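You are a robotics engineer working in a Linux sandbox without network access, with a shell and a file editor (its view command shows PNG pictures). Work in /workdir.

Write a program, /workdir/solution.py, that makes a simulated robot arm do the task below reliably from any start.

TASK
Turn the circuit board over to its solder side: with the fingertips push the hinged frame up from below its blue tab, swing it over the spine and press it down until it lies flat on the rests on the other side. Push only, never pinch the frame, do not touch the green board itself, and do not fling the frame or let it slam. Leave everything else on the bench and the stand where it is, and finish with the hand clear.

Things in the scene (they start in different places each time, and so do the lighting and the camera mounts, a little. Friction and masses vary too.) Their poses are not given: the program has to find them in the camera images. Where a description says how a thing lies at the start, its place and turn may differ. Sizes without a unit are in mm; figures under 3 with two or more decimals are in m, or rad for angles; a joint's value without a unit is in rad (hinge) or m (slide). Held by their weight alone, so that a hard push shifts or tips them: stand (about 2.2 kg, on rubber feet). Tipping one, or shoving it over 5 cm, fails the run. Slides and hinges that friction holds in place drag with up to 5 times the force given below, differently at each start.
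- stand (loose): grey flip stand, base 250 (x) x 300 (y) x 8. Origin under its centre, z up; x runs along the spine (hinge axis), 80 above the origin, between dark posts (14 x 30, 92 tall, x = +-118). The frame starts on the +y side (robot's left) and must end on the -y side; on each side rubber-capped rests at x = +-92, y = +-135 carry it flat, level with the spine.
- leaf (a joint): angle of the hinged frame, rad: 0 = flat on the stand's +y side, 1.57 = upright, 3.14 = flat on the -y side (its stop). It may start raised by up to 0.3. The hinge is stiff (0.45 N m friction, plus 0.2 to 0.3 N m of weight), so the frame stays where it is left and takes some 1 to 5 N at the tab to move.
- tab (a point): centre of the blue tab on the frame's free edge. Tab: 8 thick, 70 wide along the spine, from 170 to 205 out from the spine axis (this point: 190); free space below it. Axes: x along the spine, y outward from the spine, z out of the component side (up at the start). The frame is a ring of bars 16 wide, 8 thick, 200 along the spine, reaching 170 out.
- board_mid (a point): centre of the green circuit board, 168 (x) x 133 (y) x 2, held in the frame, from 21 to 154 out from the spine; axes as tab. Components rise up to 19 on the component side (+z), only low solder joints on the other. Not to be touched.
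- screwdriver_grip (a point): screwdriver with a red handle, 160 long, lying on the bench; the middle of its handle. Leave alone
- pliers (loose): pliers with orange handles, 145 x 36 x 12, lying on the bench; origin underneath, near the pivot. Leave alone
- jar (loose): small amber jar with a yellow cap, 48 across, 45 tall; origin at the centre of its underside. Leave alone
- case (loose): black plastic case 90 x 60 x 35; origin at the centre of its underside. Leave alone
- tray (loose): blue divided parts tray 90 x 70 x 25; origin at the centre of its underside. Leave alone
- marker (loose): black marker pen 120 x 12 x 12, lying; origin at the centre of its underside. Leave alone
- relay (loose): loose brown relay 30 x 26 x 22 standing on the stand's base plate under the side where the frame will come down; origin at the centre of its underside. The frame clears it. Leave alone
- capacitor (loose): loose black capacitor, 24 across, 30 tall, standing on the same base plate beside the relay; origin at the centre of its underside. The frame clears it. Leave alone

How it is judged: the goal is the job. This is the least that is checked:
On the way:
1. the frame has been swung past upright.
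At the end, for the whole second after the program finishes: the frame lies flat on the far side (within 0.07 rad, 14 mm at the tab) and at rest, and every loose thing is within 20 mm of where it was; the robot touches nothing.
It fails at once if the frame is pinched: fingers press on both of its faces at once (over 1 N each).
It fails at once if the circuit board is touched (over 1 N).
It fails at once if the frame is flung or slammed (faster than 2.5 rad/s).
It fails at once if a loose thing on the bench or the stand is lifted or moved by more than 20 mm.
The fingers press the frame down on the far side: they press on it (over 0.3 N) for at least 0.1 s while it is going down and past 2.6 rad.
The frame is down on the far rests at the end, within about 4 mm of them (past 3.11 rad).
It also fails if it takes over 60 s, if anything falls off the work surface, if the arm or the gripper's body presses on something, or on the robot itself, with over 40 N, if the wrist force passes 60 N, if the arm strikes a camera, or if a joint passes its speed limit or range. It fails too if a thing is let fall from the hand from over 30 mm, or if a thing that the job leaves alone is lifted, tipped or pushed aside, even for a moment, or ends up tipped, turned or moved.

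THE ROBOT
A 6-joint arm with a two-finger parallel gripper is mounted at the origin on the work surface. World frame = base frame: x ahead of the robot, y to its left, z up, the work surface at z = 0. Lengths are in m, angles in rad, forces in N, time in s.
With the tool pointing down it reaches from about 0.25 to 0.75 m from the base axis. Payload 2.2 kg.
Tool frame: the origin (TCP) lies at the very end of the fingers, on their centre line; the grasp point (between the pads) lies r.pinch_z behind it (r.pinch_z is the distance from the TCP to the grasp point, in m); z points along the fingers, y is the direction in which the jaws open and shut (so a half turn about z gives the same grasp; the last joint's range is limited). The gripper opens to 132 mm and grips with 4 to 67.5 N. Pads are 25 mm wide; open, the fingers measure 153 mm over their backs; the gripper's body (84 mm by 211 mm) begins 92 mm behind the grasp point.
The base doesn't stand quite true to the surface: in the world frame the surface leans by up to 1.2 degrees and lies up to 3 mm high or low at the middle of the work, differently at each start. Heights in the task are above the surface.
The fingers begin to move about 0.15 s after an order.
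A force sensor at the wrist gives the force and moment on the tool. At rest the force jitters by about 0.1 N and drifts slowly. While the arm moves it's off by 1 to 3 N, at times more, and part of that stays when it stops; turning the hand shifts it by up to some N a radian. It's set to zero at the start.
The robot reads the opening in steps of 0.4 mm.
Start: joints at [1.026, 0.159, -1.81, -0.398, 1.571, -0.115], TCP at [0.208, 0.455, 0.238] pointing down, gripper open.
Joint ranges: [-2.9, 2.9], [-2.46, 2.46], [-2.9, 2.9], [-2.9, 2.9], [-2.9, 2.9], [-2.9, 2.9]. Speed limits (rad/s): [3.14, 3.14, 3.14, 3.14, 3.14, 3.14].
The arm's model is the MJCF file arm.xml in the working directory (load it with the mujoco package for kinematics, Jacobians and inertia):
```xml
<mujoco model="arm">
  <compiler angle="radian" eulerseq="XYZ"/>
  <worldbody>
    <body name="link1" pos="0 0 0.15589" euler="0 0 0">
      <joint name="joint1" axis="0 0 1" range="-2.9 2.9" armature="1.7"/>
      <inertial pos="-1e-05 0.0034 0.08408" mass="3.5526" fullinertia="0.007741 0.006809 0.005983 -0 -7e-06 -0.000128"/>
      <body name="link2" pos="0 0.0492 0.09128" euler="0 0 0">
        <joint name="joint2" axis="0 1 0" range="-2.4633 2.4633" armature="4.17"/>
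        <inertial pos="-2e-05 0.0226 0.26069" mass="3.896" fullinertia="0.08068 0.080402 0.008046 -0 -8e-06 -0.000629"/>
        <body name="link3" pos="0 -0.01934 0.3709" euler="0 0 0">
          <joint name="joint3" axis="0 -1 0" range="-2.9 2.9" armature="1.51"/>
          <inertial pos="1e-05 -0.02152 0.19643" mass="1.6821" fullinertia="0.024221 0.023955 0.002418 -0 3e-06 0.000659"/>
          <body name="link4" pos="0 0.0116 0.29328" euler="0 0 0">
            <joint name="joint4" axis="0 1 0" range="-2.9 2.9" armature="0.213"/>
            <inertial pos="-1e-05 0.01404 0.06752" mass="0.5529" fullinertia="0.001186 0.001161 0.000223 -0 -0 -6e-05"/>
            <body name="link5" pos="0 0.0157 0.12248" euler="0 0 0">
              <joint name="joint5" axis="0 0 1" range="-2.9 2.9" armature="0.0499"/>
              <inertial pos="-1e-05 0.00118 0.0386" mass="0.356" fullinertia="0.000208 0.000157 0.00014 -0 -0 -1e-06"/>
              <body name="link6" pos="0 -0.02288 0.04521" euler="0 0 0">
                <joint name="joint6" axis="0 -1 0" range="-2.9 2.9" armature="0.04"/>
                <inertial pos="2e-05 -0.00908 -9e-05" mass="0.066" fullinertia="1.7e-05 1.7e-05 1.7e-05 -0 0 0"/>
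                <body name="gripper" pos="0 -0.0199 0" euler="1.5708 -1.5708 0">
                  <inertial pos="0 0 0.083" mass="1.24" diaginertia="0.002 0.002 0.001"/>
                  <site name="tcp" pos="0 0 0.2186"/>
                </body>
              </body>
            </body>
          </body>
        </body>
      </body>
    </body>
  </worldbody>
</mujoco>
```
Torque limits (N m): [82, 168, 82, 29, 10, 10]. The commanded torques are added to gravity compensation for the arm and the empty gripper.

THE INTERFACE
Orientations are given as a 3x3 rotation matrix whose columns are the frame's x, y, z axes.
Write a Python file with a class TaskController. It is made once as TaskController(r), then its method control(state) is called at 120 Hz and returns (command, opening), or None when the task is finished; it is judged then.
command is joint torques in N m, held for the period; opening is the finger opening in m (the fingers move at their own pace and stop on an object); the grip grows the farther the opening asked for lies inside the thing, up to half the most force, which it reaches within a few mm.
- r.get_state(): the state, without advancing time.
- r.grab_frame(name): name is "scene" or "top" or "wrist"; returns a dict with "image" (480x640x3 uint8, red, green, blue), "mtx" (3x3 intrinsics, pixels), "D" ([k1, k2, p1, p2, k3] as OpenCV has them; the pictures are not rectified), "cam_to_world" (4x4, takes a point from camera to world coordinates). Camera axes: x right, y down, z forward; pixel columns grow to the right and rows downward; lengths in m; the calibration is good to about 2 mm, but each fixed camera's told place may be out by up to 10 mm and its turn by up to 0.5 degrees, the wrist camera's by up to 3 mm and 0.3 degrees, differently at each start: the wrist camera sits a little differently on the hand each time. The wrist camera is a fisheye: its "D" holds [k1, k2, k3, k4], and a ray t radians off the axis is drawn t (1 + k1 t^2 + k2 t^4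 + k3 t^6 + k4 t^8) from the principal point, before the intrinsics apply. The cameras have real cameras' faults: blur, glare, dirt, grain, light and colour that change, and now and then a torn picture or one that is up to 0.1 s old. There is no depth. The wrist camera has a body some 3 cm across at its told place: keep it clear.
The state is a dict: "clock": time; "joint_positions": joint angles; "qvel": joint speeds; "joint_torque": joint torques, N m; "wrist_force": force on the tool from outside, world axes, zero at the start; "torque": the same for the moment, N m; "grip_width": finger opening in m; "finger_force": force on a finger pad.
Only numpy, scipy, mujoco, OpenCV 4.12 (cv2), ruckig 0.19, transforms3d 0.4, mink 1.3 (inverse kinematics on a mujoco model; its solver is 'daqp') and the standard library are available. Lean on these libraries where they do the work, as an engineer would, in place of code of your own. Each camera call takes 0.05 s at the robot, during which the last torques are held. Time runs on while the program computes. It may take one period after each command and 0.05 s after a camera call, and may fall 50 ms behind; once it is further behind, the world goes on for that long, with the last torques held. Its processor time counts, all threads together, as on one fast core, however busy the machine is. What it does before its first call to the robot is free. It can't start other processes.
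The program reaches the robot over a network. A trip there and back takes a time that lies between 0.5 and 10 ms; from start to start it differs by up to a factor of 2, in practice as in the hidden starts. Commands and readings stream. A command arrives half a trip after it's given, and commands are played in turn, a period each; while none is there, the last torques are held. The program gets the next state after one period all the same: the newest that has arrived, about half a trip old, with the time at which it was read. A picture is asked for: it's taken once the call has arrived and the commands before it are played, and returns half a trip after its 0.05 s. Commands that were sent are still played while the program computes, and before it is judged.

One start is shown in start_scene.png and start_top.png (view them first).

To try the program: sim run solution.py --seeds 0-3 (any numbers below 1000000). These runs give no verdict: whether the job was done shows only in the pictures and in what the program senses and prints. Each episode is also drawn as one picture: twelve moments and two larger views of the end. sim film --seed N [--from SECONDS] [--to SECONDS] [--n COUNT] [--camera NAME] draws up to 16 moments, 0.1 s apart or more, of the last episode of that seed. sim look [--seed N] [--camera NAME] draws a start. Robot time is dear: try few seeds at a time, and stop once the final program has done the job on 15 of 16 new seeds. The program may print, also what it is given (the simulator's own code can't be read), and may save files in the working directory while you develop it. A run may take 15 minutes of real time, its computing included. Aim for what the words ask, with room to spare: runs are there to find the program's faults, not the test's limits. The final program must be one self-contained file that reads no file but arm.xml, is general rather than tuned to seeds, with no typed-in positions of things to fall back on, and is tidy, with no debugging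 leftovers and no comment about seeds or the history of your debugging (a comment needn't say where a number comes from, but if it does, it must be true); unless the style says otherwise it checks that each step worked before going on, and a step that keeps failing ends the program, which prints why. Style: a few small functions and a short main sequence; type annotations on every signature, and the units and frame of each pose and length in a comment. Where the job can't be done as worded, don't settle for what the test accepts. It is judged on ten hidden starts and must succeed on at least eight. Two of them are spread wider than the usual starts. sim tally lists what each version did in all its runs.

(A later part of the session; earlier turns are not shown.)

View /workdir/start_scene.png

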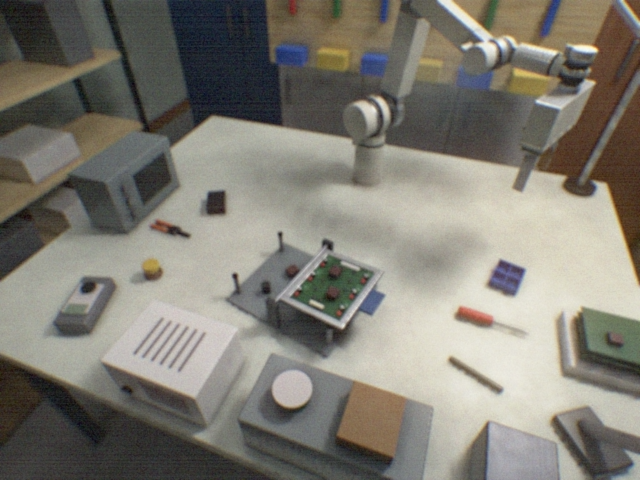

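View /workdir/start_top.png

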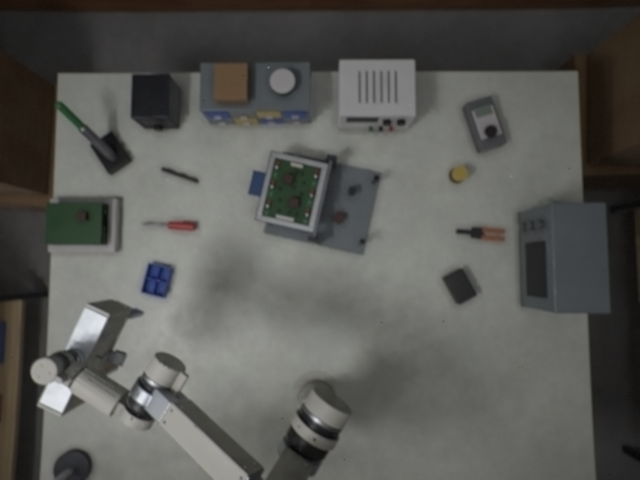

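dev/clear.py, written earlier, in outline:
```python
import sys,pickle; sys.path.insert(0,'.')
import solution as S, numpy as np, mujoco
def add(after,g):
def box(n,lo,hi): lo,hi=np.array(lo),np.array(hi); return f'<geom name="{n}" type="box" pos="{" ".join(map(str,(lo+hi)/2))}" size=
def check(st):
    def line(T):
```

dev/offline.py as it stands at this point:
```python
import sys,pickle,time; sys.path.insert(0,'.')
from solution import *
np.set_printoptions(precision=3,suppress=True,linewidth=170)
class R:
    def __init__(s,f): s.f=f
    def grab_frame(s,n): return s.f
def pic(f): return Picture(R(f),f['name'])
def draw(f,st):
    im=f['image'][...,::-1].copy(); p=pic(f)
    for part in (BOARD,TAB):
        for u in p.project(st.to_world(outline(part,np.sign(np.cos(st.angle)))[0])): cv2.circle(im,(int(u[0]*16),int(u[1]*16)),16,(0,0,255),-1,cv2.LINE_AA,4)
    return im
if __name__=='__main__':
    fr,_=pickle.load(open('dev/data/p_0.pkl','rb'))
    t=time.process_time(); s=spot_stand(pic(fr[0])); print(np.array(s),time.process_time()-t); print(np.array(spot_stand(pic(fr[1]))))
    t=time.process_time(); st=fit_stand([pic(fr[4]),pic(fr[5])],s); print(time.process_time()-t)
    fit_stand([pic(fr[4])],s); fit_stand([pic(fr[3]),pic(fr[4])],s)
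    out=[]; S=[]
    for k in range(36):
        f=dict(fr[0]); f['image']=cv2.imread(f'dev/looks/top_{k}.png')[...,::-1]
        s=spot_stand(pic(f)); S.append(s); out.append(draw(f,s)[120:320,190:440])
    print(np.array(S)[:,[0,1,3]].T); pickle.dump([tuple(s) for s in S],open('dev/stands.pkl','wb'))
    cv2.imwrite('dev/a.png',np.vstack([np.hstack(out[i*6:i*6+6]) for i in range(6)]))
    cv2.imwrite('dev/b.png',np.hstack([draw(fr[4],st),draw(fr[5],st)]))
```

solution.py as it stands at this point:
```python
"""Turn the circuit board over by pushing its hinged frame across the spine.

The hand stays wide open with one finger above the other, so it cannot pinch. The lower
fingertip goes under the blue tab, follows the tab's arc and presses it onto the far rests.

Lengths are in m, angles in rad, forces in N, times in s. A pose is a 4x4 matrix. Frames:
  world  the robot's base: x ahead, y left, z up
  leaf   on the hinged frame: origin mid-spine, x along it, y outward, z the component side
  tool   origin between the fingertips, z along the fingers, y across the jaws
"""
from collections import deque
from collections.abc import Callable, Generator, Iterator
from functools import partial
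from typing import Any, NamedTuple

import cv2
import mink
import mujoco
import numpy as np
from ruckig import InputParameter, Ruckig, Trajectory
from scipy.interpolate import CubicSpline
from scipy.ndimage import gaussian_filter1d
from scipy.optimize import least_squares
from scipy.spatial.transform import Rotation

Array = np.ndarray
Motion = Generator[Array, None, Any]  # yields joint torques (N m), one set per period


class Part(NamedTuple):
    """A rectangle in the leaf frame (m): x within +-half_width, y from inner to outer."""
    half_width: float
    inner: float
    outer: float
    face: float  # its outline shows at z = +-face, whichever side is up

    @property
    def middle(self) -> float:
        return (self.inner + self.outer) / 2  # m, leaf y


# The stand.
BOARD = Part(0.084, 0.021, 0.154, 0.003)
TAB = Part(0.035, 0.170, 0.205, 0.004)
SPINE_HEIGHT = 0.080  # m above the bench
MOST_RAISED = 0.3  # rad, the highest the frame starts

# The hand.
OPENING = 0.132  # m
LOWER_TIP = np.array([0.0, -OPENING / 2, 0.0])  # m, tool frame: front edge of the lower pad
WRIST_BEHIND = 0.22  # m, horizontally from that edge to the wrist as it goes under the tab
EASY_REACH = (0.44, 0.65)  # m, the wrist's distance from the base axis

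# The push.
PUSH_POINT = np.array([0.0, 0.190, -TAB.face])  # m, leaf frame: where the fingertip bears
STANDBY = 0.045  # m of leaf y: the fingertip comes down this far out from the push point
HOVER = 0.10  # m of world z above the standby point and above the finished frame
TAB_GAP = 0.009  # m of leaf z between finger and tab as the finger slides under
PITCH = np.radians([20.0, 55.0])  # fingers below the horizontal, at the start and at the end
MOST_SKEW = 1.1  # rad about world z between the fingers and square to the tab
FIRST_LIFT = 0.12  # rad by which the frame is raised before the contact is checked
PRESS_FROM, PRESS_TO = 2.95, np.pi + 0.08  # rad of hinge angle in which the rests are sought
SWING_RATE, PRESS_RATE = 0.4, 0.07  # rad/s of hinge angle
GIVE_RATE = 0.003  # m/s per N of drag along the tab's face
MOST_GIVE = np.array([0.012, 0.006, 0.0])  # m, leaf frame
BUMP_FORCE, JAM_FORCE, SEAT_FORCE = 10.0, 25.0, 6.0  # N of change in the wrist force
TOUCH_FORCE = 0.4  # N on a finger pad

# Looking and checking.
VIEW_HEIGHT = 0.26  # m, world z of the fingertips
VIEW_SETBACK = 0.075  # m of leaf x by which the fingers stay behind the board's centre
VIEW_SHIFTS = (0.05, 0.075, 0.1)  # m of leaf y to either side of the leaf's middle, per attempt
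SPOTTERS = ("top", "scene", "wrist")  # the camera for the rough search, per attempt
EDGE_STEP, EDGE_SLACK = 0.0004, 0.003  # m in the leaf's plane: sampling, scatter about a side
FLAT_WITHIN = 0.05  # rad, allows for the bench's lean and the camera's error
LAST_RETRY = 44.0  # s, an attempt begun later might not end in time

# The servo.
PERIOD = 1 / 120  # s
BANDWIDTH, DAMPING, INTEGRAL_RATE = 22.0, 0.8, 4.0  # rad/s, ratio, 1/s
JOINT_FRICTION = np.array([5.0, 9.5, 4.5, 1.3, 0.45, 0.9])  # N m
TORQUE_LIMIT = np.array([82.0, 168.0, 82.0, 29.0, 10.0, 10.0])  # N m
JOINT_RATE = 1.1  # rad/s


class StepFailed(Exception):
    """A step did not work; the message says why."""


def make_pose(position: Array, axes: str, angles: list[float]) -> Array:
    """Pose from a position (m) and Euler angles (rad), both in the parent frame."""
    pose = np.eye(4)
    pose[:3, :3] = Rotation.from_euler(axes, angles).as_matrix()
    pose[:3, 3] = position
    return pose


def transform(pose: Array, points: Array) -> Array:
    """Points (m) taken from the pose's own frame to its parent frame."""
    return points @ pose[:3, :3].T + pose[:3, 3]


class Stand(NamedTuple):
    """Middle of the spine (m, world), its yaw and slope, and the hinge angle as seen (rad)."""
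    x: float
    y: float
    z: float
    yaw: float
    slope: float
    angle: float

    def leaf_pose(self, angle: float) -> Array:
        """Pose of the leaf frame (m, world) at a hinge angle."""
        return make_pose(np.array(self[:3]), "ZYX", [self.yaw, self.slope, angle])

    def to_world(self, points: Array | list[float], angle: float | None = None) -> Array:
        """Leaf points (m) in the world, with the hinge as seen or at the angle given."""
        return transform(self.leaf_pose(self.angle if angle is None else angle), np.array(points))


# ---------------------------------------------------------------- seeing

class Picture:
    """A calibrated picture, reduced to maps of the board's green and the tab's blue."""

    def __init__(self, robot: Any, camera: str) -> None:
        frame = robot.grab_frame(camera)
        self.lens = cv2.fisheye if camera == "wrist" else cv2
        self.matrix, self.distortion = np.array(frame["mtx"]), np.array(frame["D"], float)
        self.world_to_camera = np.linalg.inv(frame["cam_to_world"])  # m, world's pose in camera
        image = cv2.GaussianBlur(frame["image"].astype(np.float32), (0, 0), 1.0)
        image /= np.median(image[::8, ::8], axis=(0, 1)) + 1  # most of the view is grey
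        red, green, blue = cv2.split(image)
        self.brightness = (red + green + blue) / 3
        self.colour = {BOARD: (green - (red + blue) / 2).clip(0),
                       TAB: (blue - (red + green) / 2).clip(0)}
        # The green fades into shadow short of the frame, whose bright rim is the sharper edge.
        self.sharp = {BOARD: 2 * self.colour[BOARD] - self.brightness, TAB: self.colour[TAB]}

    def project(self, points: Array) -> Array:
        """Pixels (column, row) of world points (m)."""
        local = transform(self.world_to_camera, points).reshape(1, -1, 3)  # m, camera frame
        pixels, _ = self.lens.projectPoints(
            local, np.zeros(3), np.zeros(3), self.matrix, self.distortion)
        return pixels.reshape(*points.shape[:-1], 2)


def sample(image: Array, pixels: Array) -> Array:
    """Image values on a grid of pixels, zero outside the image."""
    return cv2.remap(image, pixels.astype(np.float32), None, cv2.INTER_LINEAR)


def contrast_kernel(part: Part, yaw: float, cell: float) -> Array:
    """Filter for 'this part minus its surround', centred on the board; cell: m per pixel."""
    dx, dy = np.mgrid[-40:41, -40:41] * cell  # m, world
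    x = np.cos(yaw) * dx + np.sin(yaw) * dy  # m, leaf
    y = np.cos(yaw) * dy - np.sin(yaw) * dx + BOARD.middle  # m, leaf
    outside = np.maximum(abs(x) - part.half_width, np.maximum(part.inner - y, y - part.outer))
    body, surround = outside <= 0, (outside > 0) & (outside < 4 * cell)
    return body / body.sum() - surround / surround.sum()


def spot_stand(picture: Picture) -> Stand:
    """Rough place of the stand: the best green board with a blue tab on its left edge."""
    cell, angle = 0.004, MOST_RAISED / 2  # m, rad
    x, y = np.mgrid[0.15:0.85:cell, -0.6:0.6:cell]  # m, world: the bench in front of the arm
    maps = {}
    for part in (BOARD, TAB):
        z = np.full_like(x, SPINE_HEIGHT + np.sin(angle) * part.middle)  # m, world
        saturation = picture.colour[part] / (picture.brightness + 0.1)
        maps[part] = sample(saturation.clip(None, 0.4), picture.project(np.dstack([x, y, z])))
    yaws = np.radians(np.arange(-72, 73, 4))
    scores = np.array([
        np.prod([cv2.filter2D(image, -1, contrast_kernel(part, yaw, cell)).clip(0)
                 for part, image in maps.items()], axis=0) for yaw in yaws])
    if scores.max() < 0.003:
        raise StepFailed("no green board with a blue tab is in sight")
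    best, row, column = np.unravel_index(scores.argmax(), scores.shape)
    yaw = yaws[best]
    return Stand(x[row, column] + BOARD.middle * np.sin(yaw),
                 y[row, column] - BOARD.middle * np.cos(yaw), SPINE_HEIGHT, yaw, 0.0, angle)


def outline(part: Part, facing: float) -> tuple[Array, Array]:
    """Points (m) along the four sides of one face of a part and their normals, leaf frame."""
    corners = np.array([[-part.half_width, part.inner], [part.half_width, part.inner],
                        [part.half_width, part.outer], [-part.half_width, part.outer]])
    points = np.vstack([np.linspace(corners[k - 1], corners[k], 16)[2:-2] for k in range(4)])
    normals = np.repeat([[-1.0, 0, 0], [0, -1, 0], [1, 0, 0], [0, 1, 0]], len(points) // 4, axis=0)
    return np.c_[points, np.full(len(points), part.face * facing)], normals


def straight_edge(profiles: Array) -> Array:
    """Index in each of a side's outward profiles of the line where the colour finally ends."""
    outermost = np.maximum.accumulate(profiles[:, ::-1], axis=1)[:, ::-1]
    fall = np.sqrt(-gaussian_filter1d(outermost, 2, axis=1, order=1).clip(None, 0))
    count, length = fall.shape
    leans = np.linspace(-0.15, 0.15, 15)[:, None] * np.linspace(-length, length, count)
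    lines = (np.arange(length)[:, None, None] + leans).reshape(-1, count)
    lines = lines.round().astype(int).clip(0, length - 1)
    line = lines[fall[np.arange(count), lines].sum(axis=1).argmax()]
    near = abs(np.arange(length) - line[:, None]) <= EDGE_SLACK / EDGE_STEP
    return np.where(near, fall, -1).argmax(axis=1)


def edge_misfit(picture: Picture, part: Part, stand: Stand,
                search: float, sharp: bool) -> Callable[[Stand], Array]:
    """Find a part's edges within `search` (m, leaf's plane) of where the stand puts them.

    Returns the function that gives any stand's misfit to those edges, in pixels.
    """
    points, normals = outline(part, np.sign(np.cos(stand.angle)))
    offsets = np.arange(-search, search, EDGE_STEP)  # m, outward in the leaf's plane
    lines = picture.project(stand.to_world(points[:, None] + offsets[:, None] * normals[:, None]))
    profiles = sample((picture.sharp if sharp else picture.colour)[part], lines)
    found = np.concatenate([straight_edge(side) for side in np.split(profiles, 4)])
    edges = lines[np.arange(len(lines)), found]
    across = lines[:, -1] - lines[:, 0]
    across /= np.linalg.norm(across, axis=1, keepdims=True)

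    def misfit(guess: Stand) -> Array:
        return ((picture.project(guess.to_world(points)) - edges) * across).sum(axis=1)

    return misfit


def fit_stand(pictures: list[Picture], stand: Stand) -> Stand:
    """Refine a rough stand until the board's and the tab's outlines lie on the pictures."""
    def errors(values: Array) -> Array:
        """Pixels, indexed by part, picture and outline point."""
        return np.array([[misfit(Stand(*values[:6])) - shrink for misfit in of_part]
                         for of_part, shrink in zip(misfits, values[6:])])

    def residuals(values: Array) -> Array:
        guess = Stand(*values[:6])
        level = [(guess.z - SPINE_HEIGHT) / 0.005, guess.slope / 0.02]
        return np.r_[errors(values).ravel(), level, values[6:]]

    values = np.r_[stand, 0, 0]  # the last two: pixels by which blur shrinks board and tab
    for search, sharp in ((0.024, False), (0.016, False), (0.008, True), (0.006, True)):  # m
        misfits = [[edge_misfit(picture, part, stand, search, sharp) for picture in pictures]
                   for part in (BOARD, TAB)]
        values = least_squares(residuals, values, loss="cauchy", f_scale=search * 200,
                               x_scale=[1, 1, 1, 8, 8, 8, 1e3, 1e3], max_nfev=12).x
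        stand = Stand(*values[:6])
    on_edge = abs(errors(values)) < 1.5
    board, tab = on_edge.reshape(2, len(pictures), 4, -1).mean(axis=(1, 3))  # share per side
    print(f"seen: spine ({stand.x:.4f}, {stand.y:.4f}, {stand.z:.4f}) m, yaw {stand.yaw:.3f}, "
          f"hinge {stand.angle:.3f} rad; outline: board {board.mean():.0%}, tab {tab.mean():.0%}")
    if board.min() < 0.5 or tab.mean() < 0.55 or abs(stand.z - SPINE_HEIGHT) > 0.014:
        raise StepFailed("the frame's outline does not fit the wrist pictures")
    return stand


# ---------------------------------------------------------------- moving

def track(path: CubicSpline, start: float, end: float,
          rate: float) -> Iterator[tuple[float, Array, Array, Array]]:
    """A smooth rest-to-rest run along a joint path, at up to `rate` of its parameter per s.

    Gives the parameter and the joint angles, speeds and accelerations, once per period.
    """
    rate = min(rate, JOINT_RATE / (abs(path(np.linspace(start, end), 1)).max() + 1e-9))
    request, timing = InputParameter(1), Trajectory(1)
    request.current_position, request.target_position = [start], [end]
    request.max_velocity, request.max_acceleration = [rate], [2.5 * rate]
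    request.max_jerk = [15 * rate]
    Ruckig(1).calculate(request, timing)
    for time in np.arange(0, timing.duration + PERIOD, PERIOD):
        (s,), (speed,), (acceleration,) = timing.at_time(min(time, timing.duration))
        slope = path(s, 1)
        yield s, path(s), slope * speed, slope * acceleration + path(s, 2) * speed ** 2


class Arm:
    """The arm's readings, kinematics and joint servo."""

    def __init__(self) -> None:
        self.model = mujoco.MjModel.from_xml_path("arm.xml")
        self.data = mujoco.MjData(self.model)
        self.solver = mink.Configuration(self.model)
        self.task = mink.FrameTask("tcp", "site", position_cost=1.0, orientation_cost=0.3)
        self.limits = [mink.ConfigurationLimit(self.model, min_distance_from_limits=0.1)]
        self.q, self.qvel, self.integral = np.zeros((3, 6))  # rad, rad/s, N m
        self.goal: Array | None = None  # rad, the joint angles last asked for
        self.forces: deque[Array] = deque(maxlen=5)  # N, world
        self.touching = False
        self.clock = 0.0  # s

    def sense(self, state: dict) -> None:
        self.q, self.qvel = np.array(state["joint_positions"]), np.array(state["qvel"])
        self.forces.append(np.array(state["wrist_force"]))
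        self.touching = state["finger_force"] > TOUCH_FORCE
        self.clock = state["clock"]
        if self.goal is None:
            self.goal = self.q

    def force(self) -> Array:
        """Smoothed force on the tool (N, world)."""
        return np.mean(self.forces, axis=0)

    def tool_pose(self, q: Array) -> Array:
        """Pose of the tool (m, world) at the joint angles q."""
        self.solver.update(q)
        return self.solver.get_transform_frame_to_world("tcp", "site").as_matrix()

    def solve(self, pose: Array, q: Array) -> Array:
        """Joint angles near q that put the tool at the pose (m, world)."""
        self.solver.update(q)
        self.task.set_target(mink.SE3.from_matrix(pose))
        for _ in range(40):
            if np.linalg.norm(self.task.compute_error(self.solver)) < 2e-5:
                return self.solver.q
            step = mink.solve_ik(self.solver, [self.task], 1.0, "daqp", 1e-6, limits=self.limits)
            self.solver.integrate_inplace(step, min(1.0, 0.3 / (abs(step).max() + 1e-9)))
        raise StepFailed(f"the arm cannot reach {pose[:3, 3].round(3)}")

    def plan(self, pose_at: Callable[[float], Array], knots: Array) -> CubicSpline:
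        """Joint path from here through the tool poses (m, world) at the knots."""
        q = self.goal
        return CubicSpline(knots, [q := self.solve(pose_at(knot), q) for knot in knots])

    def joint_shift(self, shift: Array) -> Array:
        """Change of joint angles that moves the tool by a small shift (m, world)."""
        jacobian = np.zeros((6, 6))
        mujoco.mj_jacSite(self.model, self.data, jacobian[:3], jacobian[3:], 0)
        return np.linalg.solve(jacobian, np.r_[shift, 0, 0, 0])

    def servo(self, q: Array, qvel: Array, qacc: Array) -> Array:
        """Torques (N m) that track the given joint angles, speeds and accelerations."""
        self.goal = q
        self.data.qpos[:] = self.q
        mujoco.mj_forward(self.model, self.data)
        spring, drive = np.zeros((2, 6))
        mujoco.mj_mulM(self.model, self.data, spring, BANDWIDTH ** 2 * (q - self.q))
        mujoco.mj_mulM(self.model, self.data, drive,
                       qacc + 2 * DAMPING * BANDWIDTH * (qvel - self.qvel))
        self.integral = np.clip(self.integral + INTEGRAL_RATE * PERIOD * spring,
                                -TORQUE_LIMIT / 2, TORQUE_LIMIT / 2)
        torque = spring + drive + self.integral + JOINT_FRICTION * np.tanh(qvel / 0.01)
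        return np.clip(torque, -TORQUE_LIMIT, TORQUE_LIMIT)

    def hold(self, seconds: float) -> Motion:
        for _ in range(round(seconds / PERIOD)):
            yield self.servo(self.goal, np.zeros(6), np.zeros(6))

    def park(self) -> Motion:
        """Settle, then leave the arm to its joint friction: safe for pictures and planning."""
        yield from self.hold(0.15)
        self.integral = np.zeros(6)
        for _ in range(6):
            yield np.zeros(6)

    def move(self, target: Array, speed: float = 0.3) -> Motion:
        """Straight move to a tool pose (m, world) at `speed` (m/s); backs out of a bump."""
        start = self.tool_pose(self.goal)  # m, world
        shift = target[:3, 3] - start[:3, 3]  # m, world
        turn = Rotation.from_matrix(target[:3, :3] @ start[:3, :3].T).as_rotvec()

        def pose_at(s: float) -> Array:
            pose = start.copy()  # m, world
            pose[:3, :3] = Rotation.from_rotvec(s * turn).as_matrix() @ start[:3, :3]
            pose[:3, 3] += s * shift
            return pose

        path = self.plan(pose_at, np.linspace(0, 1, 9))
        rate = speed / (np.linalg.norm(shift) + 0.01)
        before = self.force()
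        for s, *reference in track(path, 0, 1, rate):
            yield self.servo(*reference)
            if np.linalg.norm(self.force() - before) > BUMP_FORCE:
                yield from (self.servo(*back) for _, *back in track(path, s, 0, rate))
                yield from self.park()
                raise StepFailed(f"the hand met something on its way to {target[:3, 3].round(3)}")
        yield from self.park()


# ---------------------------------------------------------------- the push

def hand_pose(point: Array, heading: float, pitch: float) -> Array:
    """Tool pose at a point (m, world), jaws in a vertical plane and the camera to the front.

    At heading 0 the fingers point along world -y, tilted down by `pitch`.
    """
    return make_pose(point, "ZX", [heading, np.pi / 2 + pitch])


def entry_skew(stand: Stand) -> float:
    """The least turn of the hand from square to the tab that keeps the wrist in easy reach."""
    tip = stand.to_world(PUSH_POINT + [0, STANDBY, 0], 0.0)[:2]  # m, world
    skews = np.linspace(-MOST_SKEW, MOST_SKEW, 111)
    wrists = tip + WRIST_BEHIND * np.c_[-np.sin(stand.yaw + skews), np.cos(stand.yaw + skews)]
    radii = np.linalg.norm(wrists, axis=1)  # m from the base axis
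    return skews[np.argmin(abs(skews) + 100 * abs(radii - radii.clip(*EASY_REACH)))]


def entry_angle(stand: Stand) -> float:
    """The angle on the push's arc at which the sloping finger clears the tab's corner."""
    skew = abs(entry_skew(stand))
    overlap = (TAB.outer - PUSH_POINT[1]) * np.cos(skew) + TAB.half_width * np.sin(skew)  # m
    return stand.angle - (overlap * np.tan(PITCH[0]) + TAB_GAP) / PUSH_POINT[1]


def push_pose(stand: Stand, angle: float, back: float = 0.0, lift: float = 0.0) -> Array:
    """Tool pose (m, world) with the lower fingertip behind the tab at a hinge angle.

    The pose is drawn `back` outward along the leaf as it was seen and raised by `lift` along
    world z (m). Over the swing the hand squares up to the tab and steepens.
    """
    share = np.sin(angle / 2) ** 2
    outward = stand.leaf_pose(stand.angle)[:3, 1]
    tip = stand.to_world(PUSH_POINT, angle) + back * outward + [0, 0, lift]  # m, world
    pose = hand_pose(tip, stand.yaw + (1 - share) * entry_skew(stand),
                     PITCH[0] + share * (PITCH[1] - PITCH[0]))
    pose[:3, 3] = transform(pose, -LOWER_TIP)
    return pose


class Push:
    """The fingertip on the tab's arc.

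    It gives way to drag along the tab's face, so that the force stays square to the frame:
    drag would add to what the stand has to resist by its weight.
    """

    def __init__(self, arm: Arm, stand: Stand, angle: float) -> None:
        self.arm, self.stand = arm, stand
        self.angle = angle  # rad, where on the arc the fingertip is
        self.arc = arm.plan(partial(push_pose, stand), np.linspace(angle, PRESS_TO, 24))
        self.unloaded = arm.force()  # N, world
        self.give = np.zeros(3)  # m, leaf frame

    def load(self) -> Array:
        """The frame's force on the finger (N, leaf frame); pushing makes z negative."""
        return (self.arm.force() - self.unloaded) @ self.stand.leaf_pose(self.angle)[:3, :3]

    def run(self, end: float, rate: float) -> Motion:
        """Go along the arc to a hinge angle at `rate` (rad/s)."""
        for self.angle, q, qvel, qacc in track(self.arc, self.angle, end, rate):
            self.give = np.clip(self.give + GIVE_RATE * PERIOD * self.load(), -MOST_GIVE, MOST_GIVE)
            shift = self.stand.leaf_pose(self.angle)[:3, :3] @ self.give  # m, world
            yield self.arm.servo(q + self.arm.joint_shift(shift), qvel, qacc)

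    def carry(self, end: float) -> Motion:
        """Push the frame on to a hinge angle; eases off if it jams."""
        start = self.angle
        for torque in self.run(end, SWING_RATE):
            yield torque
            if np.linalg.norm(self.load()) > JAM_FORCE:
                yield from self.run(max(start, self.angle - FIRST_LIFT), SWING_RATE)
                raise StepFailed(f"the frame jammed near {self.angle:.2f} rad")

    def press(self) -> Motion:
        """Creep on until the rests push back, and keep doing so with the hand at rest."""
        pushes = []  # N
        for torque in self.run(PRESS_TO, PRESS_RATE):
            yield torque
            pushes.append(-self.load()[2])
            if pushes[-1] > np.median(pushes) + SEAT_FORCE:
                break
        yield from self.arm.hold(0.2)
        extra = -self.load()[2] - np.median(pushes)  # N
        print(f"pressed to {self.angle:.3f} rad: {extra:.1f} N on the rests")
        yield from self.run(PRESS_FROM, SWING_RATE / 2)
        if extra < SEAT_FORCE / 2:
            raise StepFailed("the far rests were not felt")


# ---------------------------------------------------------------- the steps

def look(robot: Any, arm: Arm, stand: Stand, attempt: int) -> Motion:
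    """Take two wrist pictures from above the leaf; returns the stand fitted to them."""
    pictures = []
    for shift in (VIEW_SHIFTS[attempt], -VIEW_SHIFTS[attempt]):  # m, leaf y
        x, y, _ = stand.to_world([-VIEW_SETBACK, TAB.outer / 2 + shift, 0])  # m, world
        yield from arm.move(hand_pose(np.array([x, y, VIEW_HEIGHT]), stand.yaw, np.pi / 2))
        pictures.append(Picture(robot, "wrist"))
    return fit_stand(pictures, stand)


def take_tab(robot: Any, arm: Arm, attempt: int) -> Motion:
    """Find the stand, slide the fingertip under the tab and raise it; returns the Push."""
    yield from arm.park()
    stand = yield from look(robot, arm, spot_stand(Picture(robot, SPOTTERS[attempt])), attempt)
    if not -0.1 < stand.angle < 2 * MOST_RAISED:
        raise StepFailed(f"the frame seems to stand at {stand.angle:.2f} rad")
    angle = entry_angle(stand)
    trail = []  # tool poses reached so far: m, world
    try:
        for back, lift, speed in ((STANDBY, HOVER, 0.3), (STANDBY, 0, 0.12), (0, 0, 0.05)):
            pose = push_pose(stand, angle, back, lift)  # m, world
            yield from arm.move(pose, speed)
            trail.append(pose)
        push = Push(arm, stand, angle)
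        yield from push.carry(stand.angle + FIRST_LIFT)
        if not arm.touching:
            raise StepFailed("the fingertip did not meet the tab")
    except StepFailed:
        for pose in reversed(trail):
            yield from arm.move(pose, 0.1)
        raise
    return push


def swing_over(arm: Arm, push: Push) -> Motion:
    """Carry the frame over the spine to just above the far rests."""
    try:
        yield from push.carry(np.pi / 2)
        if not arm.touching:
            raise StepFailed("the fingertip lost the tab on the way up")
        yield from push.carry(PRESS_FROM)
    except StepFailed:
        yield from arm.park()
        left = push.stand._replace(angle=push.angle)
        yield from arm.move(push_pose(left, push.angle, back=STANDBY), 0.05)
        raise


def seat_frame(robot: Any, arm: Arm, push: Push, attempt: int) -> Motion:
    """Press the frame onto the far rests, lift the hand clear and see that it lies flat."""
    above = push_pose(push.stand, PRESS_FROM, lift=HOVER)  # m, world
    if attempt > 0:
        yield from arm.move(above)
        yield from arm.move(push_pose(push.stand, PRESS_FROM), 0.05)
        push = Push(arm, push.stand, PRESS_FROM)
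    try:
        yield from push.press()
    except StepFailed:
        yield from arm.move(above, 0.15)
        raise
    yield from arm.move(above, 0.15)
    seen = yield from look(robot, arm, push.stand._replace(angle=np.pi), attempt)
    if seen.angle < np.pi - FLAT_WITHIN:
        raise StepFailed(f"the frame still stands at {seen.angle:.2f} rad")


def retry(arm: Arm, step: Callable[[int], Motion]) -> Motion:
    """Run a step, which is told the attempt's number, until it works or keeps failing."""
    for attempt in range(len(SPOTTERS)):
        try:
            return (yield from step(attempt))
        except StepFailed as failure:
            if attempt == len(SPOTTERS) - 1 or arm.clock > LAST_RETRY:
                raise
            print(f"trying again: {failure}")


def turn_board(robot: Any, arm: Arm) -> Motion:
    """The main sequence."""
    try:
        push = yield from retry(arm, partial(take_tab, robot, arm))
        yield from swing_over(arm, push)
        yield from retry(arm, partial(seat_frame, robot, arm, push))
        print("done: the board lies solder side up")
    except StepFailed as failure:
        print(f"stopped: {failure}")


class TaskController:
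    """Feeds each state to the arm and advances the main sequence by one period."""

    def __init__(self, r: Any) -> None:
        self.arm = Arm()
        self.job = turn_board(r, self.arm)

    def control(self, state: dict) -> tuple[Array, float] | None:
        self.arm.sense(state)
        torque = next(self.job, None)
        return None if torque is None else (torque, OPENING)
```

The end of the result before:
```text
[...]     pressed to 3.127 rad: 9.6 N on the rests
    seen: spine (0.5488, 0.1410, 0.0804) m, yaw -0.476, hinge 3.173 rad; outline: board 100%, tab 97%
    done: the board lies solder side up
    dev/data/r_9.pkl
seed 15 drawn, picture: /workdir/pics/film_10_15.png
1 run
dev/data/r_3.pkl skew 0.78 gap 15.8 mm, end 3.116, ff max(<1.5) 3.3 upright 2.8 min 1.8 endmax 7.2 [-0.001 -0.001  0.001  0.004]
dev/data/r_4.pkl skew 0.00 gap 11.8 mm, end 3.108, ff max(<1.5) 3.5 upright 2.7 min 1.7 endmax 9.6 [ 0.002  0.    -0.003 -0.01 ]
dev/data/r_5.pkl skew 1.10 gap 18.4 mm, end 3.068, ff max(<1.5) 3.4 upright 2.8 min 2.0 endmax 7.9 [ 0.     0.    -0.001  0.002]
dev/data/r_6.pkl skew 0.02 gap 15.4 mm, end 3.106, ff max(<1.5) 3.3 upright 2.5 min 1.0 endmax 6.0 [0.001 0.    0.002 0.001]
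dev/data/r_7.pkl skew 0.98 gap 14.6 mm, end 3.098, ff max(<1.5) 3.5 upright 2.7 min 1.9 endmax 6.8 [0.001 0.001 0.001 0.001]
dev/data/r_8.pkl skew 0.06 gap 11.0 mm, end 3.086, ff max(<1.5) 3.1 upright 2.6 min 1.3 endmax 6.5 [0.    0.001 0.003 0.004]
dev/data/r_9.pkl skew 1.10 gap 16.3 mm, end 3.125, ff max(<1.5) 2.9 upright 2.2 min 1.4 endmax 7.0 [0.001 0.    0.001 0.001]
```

```bash
cd /workdir; sim film --seed 8 --from 7 --to 14 --n 6 --camera scene; sim film --seed 12 --from 7 --to 23 --n 12 --camera wrist
```

View /workdir/pics/film_9_12.png

```text
picture: /workdir/pics/part_0_8.png
picture: /workdir/pics/part_1_12.png
```

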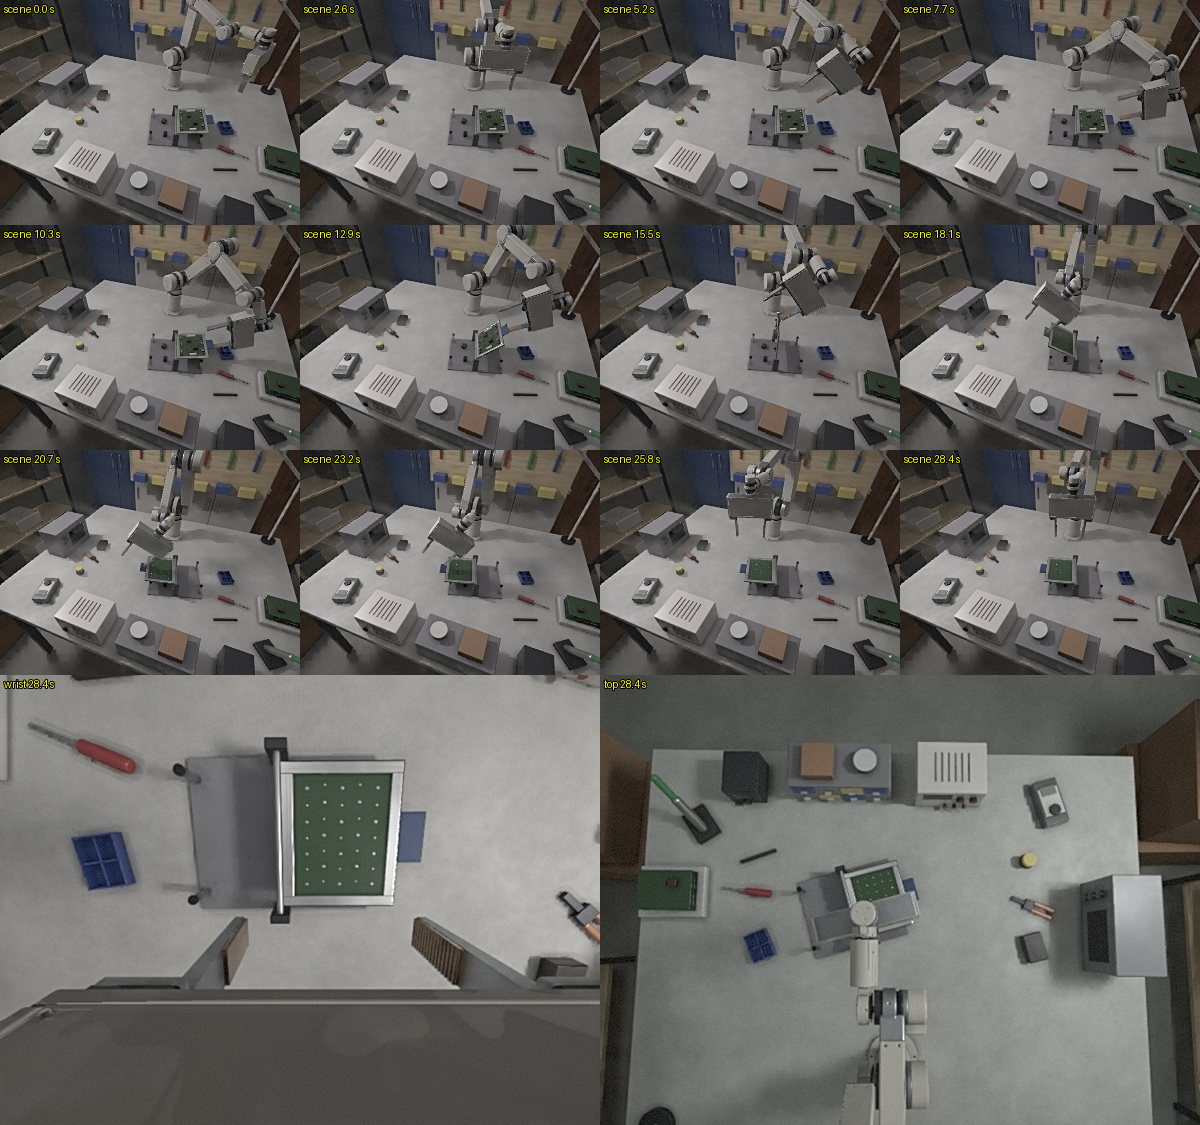

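View /workdir/pics/part_0_8.png

View /workdir/pics/part_1_12.png

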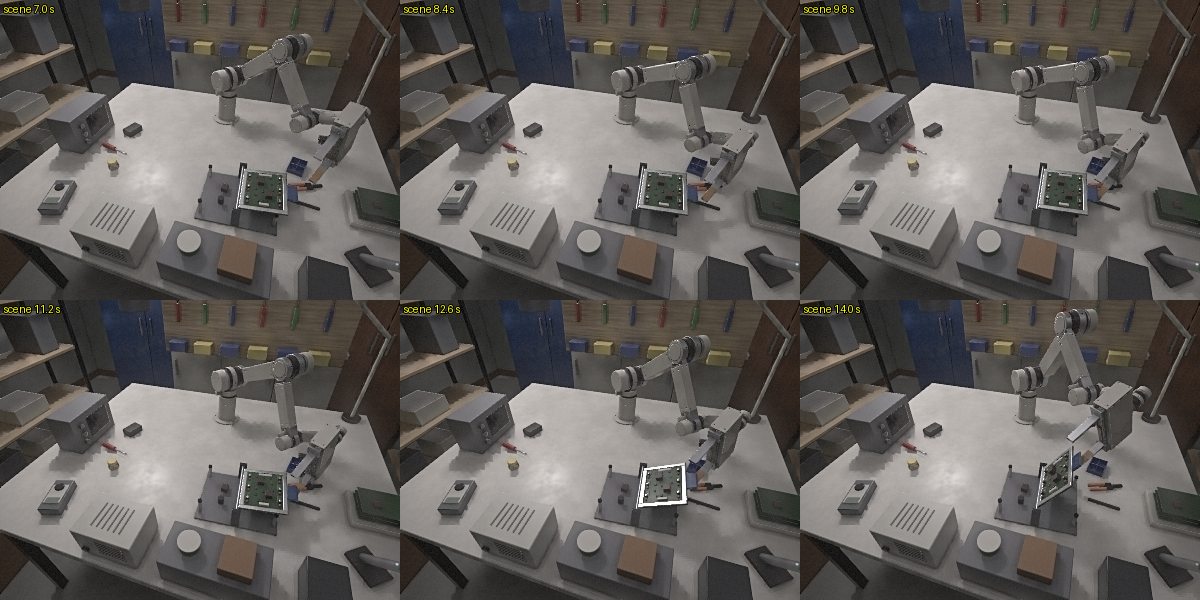

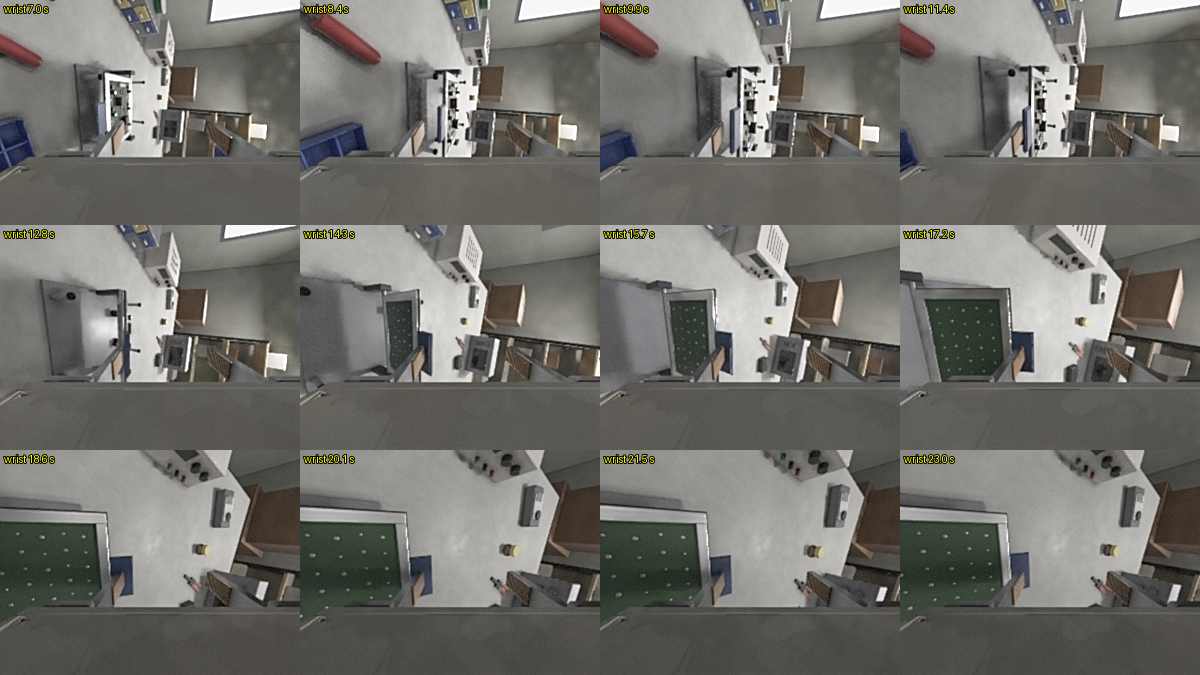

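```bash
cd /workdir; python - <<'E'
import sys,glob; sys.path.insert(0,'.'); sys.path.insert(0,'dev')
from clear import *
for k in range(3,10):
    fr,log,fits=pickle.load(open(f'dev/data/r_{k}.pkl','rb')); o={}
    for r in log[::10]:
        d.qpos[:]=r[7:13]; mujoco.mj_kinematics(m,d)
        for h in ('j4','l3','l4','body','flo','cam'): o[h]=min(o.get(h,1),mujoco.mj_geomDistance(m,d,m.geom(h).id,m.geom('table').id,.3,None))
    print(k,{h:round(v*1000) for h,v in o.items()})
for i,s in enumerate(pickle.load(open('dev/stands.pkl','rb'))):
    o,Q=check(S.Stand(*s)._replace(angle=0.)); 
    if o['j4','table']<.08: print(i,np.array(s),o['j4','table'])
# fallback spotter on scene stills
from offline import *
import subprocess
fr,_=pickle.load(open('dev/data/p_0.pkl','rb')); ST=pickle.load(open('dev/stands.pkl','rb'))
for k in range(12):
    p=subprocess.run(f'sim look --seed {k} --camera scene',shell=True,capture_output=True,text=True).stdout.split()[-1]
    f=dict(fr[1]); f['image']=cv2.imread(p)[...,::-1]
    try: print(k,(np.array(spot_stand(pic(f)))-ST[k])[[0,1,3]])
    except StepFailed as e: print(k,e)
E
cat > dev/fault.py <<'E'

_f=fit_stand; _n=[0]
def fit_stand(p,s):
    s=_f(p,s); _n[0]+=1
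    if _n[0]==1: return s._replace(x=s.x-.035*np.sin(s.yaw),y=s.y+.035*np.cos(s.yaw))
    if _n[0]==3: return s._replace(angle=3.0)
    return s
E
cat solution.py dev/fault.py > dev/try_fault.py; sim run dev/try_fault.py --seeds 14
```

```text
3 {'j4': 154, 'l3': 162, 'l4': 164, 'body': 0, 'flo': 0, 'cam': 163}
4 {'j4': 240, 'l3': 248, 'l4': 250, 'body': 0, 'flo': 0, 'cam': 202}
5 {'j4': 136, 'l3': 144, 'l4': 146, 'body': 0, 'flo': 0, 'cam': 162}
6 {'j4': 242, 'l3': 250, 'l4': 221, 'body': 0, 'flo': 0, 'cam': 159}
7 {'j4': 78, 'l3': 86, 'l4': 88, 'body': 0, 'flo': 0, 'cam': 152}
8 {'j4': 259, 'l3': 267, 'l4': 242, 'body': 0, 'flo': 0, 'cam': 178}
9 {'j4': 236, 'l3': 243, 'l4': 223, 'body': 0, 'flo': 0, 'cam': 190}
8 [0.6   0.181 0.08  0.07  0.    0.15 ] 0.05018640122761202
0 [-0.013  0.007 -0.07 ]
1 [-0.004  0.023  0.14 ]
2 [-0.02   0.024  0.   ]
3 [-0.054  0.049  0.07 ]
4 [0.017 0.004 0.07 ]
5 [-0.03   0.016 -0.07 ]
6 [ 0.006 -0.011  0.209]
7 [-0.044  0.068  0.   ]
8 [-0.02   0.024  0.   ]
9 [-0.002  0.016 -0.07 ]
10 [-0.06   0.004  0.   ]
11 no green board with a blue tab is in sight
seed 14: ran (47.78 s, 0.33 s of it while the program computed)
  peaks (forces smoothed over 0.04 s; joint_speed as a share of its limit): {'wrist_N': 12.86, 'joint_speed': 0.35}
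  printed:
    seen: spine (0.5079, -0.1003, 0.0776) m, yaw 0.349, hinge 0.018 rad; outline: board 100%, tab 100%
    trying again: the fingertip did not meet the tab
    seen: spine (0.5075, -0.1003, 0.0795) m, yaw 0.348, hinge 0.009 rad; outline: board 100%, tab 100%
    pressed to 3.089 rad: 3.3 N on the rests
    seen: spine (0.5082, -0.0995, 0.0801) m, yaw 0.351, hinge 3.148 rad; outline: board 100%, tab 100%
    stopped: the frame still stands at 3.00 rad
seed 14 drawn, picture: /workdir/pics/film_11_14.png
1 run
```

```bash
cd /workdir; python - <<'E'
import sys; sys.path.insert(0,'.'); sys.path.insert(0,'dev')
from offline import *
import solution as S, inspect
arm=Arm()
for k in range(3,10):
    fr,log,fits=pickle.load(open(f'dev/data/r_{k}.pkl','rb')); T=[arm.tool_pose(r[7:13]) for r in log[::10]]
    print(k,'lowest finger %.0f body %.0f mm'%tuple(1000*min(transform(t,np.array([[x,y,z],[-x,y,z]]))[:,2].min() for t in T) for x,y,z in ((.0125,-.0765,0),(.042,-.1055,-.1035))))
src=inspect.getsource(S.spot_stand).replace('    if scores.max() <','    return scores.max()\n    if scores.max() <'); exec(src)
fr,_=pickle.load(open('dev/data/p_0.pkl','rb'))
print(np.sort([spot_stand(pic(dict(fr[0],image=cv2.imread(f'dev/looks/top_{k}.png')[...,::-1]))) for k in range(36)])*1000)
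s=open('solution.py').read()
def rep(a,b):
    global s
    assert a in s,a
    s=s.replace(a,b)
rep('scores.max() < 0.003','scores.max() < 0.0005')
rep('10.0, 25.0, 6.0  # N of change in the wrist force\n','10.0, 25.0, 7.0  # N of change in the wrist force\nHELD_FORCE = 2.5  # N of the seating force that must remain with the hand at rest\n')
rep('extra < SEAT_FORCE / 2','extra < HELD_FORCE')
rep('LAST_RETRY = 44.0  # s, an attempt begun later might not end in time','TAKE_BY, SEAT_BY = 28.0, 46.0  # s, an attempt begun later would not leave time to finish')
rep('''def retry(arm: Arm, step: Callable[[int], Motion]) -> Motion:
    """Run a step, which is told the attempt's number, until it works or keeps failing."""''','''def retry(arm: Arm, step: Callable[[int], Motion], latest: float) -> Motion:
    """Run a step, given the attempt's number, until it works or attempts or time (s) run out."""''')
rep('arm.clock > LAST_RETRY','arm.clock > latest')
rep('partial(take_tab, robot, arm))','partial(take_tab, robot, arm), TAKE_BY)')
rep('partial(seat_frame, robot, arm, push))','partial(seat_frame, robot, arm, push), SEAT_BY)')
open('solution.py','w').write(s)
E
cat > dev/fault.py <<'E'

_f=fit_stand; _n=[0]
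def fit_stand(p,s):
    s=_f(p,s); _n[0]+=1
    if _n[0]==2: return s._replace(angle=3.0)
    return s
E
cat solution.py dev/fault.py > dev/try_fault.py; sim run dev/try_fault.py --seeds 29
```

```text
3 lowest finger 67 body 75 mm
4 lowest finger 85 body 113 mm
5 lowest finger 66 body 73 mm
6 lowest finger 62 body 70 mm
7 lowest finger 55 body 63 mm
8 lowest finger 80 body 89 mm
9 lowest finger 80 body 100 mm
[11.535 14.173 20.555 31.56  31.892 32.239 33.685 34.304 34.328 34.392 35.574 35.924 36.05  36.959 37.092 37.358 37.441 39.69  39.75  40.984 41.386 41.547 41.936 42.713
 42.988 43.585 44.722 46.017 46.366 46.554 47.072 47.498 48.595 49.525 49.728 54.527]
seed 29: ran (41.05 s, 0.11 s of it while the program computed)
  peaks (forces smoothed over 0.04 s; joint_speed as a share of its limit): {'wrist_N': 10.14, 'joint_speed': 0.33}
  printed:
    seen: spine (0.4506, 0.1109, 0.0772) m, yaw 0.377, hinge 0.172 rad; outline: board 100%, tab 97%
    pressed to 3.094 rad: 7.5 N on the rests
    seen: spine (0.4500, 0.1111, 0.0774) m, yaw 0.378, hinge 3.129 rad; outline: board 100%, tab 99%
    trying again: the frame still stands at 3.00 rad
    pressed to 3.091 rad: 7.5 N on the rests
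    seen: spine (0.4500, 0.1113, 0.0784) m, yaw 0.378, hinge 3.129 rad; outline: board 100%, tab 100%
    done: the board lies solder side up
seed 29 drawn, picture: /workdir/pics/film_12_29.png
1 run
```

```bash
cd /workdir; sim run solution.py --seeds 1000-1003; sim run solution.py --seeds 1004-1007
```

```text
seed 1000: ran (11.93 s, 0.58 s of it while the program computed)
  peaks (forces smoothed over 0.04 s; joint_speed as a share of its limit): {'wrist_N': 1.02, 'joint_speed': 0.22}
  printed:
    seen: spine (0.5052, -0.0920, 0.0619) m, yaw -0.389, hinge 0.158 rad; outline: board 62%, tab 94%
    trying again: the frame's outline does not fit the wrist pictures
    seen: spine (0.5048, -0.0931, 0.0678) m, yaw -0.379, hinge 0.123 rad; outline: board 58%, tab 89%
    trying again: the frame's outline does not fit the wrist pictures
    seen: spine (0.5036, -0.0893, 0.0488) m, yaw -0.351, hinge 0.251 rad; outline: board 77%, tab 88%
    stopped: the frame's outline does not fit the wrist pictures
seed 1001: ran (29.52 s, 0.05 s of it while the program computed)
  peaks (forces smoothed over 0.04 s; joint_speed as a share of its limit): {'wrist_N': 20.99, 'joint_speed': 0.34}
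  printed:
    seen: spine (0.4963, -0.0876, 0.0759) m, yaw 0.219, hinge 0.298 rad; outline: board 99%, tab 98%
    pressed to 3.118 rad: 10.7 N on the rests
    seen: spine (0.4959, -0.0876, 0.0754) m, yaw 0.221, hinge 3.166 rad; outline: board 100%, tab 88%
    done: the board lies solder side up
seed 1002: ran (28.02 s, 0.05 s of it while the program computed)
  peaks (forces smoothed over 0.04 s; joint_speed as a share of its limit): {'wrist_N': 10.5, 'joint_speed': 0.35}
  printed:
    seen: spine (0.5205, -0.0400, 0.0798) m, yaw -0.404, hinge 0.099 rad; outline: board 100%, tab 100%
    pressed to 3.103 rad: 7.5 N on the rests
    seen: spine (0.5212, -0.0397, 0.0796) m, yaw -0.401, hinge 3.133 rad; outline: board 100%, tab 100%
    done: the board lies solder side up
seed 1003: ran (29.24 s, 0.16 s of it while the program computed)
  peaks (forces smoothed over 0.04 s; joint_speed as a share of its limit): {'wrist_N': 12.74, 'joint_speed': 0.35}
  printed:
    seen: spine (0.4727, -0.0127, 0.0751) m, yaw -0.090, hinge 0.066 rad; outline: board 100%, tab 100%
    pressed to 3.099 rad: 8.1 N on the rests
    seen: spine (0.4722, -0.0120, 0.0789) m, yaw -0.089, hinge 3.163 rad; outline: board 100%, tab 100%
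    done: the board lies solder side up
seed 1000 drawn, picture: /workdir/pics/film_16_1000.png
seed 1001 drawn, picture: /workdir/pics/film_16_1001.png
seed 1002 drawn, picture: /workdir/pics/film_16_1002.png
seed 1003 drawn, picture: /workdir/pics/film_16_1003.png
4 run
seed 1004: ran (29.81 s, 0.13 s of it while the program computed)
  peaks (forces smoothed over 0.04 s; joint_speed as a share of its limit): {'wrist_N': 13.32, 'joint_speed': 0.34}
  printed:
    seen: spine (0.5045, -0.0308, 0.0773) m, yaw -0.053, hinge 0.087 rad; outline: board 100%, tab 100%
    pressed to 3.120 rad: 7.7 N on the rests
    seen: spine (0.5041, -0.0305, 0.0799) m, yaw -0.052, hinge 3.172 rad; outline: board 100%, tab 88%
    done: the board lies solder side up
seed 1005: ran (29.86 s, 0.22 s of it while the program computed)
  peaks (forces smoothed over 0.04 s; joint_speed as a share of its limit): {'wrist_N': 15.06, 'joint_speed': 0.32}
  printed:
    seen: spine (0.4897, 0.0161, 0.0767) m, yaw 0.284, hinge 0.076 rad; outline: board 100%, tab 100%
    pressed to 3.128 rad: 10.5 N on the rests
    seen: spine (0.4898, 0.0168, 0.0777) m, yaw 0.285, hinge 3.160 rad; outline: board 100%, tab 100%
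    done: the board lies solder side up
seed 1006: ran (29.73 s, 0.12 s of it while the program computed)
  peaks (forces smoothed over 0.04 s; joint_speed as a share of its limit): {'wrist_N': 13.23, 'joint_speed': 0.35}
  printed:
    seen: spine (0.5968, 0.0219, 0.0778) m, yaw -0.259, hinge 0.252 rad; outline: board 100%, tab 100%
    pressed to 3.108 rad: 7.4 N on the rests
    seen: spine (0.5974, 0.0221, 0.0779) m, yaw -0.257, hinge 3.166 rad; outline: board 100%, tab 100%
    done: the board lies solder side up
seed 1007: ran (29.0 s, 0.17 s of it while the program computed)
  peaks (forces smoothed over 0.04 s; joint_speed as a share of its limit): {'wrist_N': 13.56, 'joint_speed': 0.35}
  printed:
    seen: spine (0.5328, 0.0260, 0.0729) m, yaw -0.453, hinge 0.168 rad; outline: board 99%, tab 100%
    pressed to 3.081 rad: 8.6 N on the rests
    seen: spine (0.5339, 0.0259, 0.0782) m, yaw -0.453, hinge 3.154 rad; outline: board 100%, tab 100%
    done: the board lies solder side up
seed 1004 drawn, picture: /workdir/pics/film_20_1004.png
seed 1005 drawn, picture: /workdir/pics/film_20_1005.png
seed 1006 drawn, picture: /workdir/pics/film_20_1006.png
seed 1007 drawn, picture: /workdir/pics/film_20_1007.png
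4 run
```

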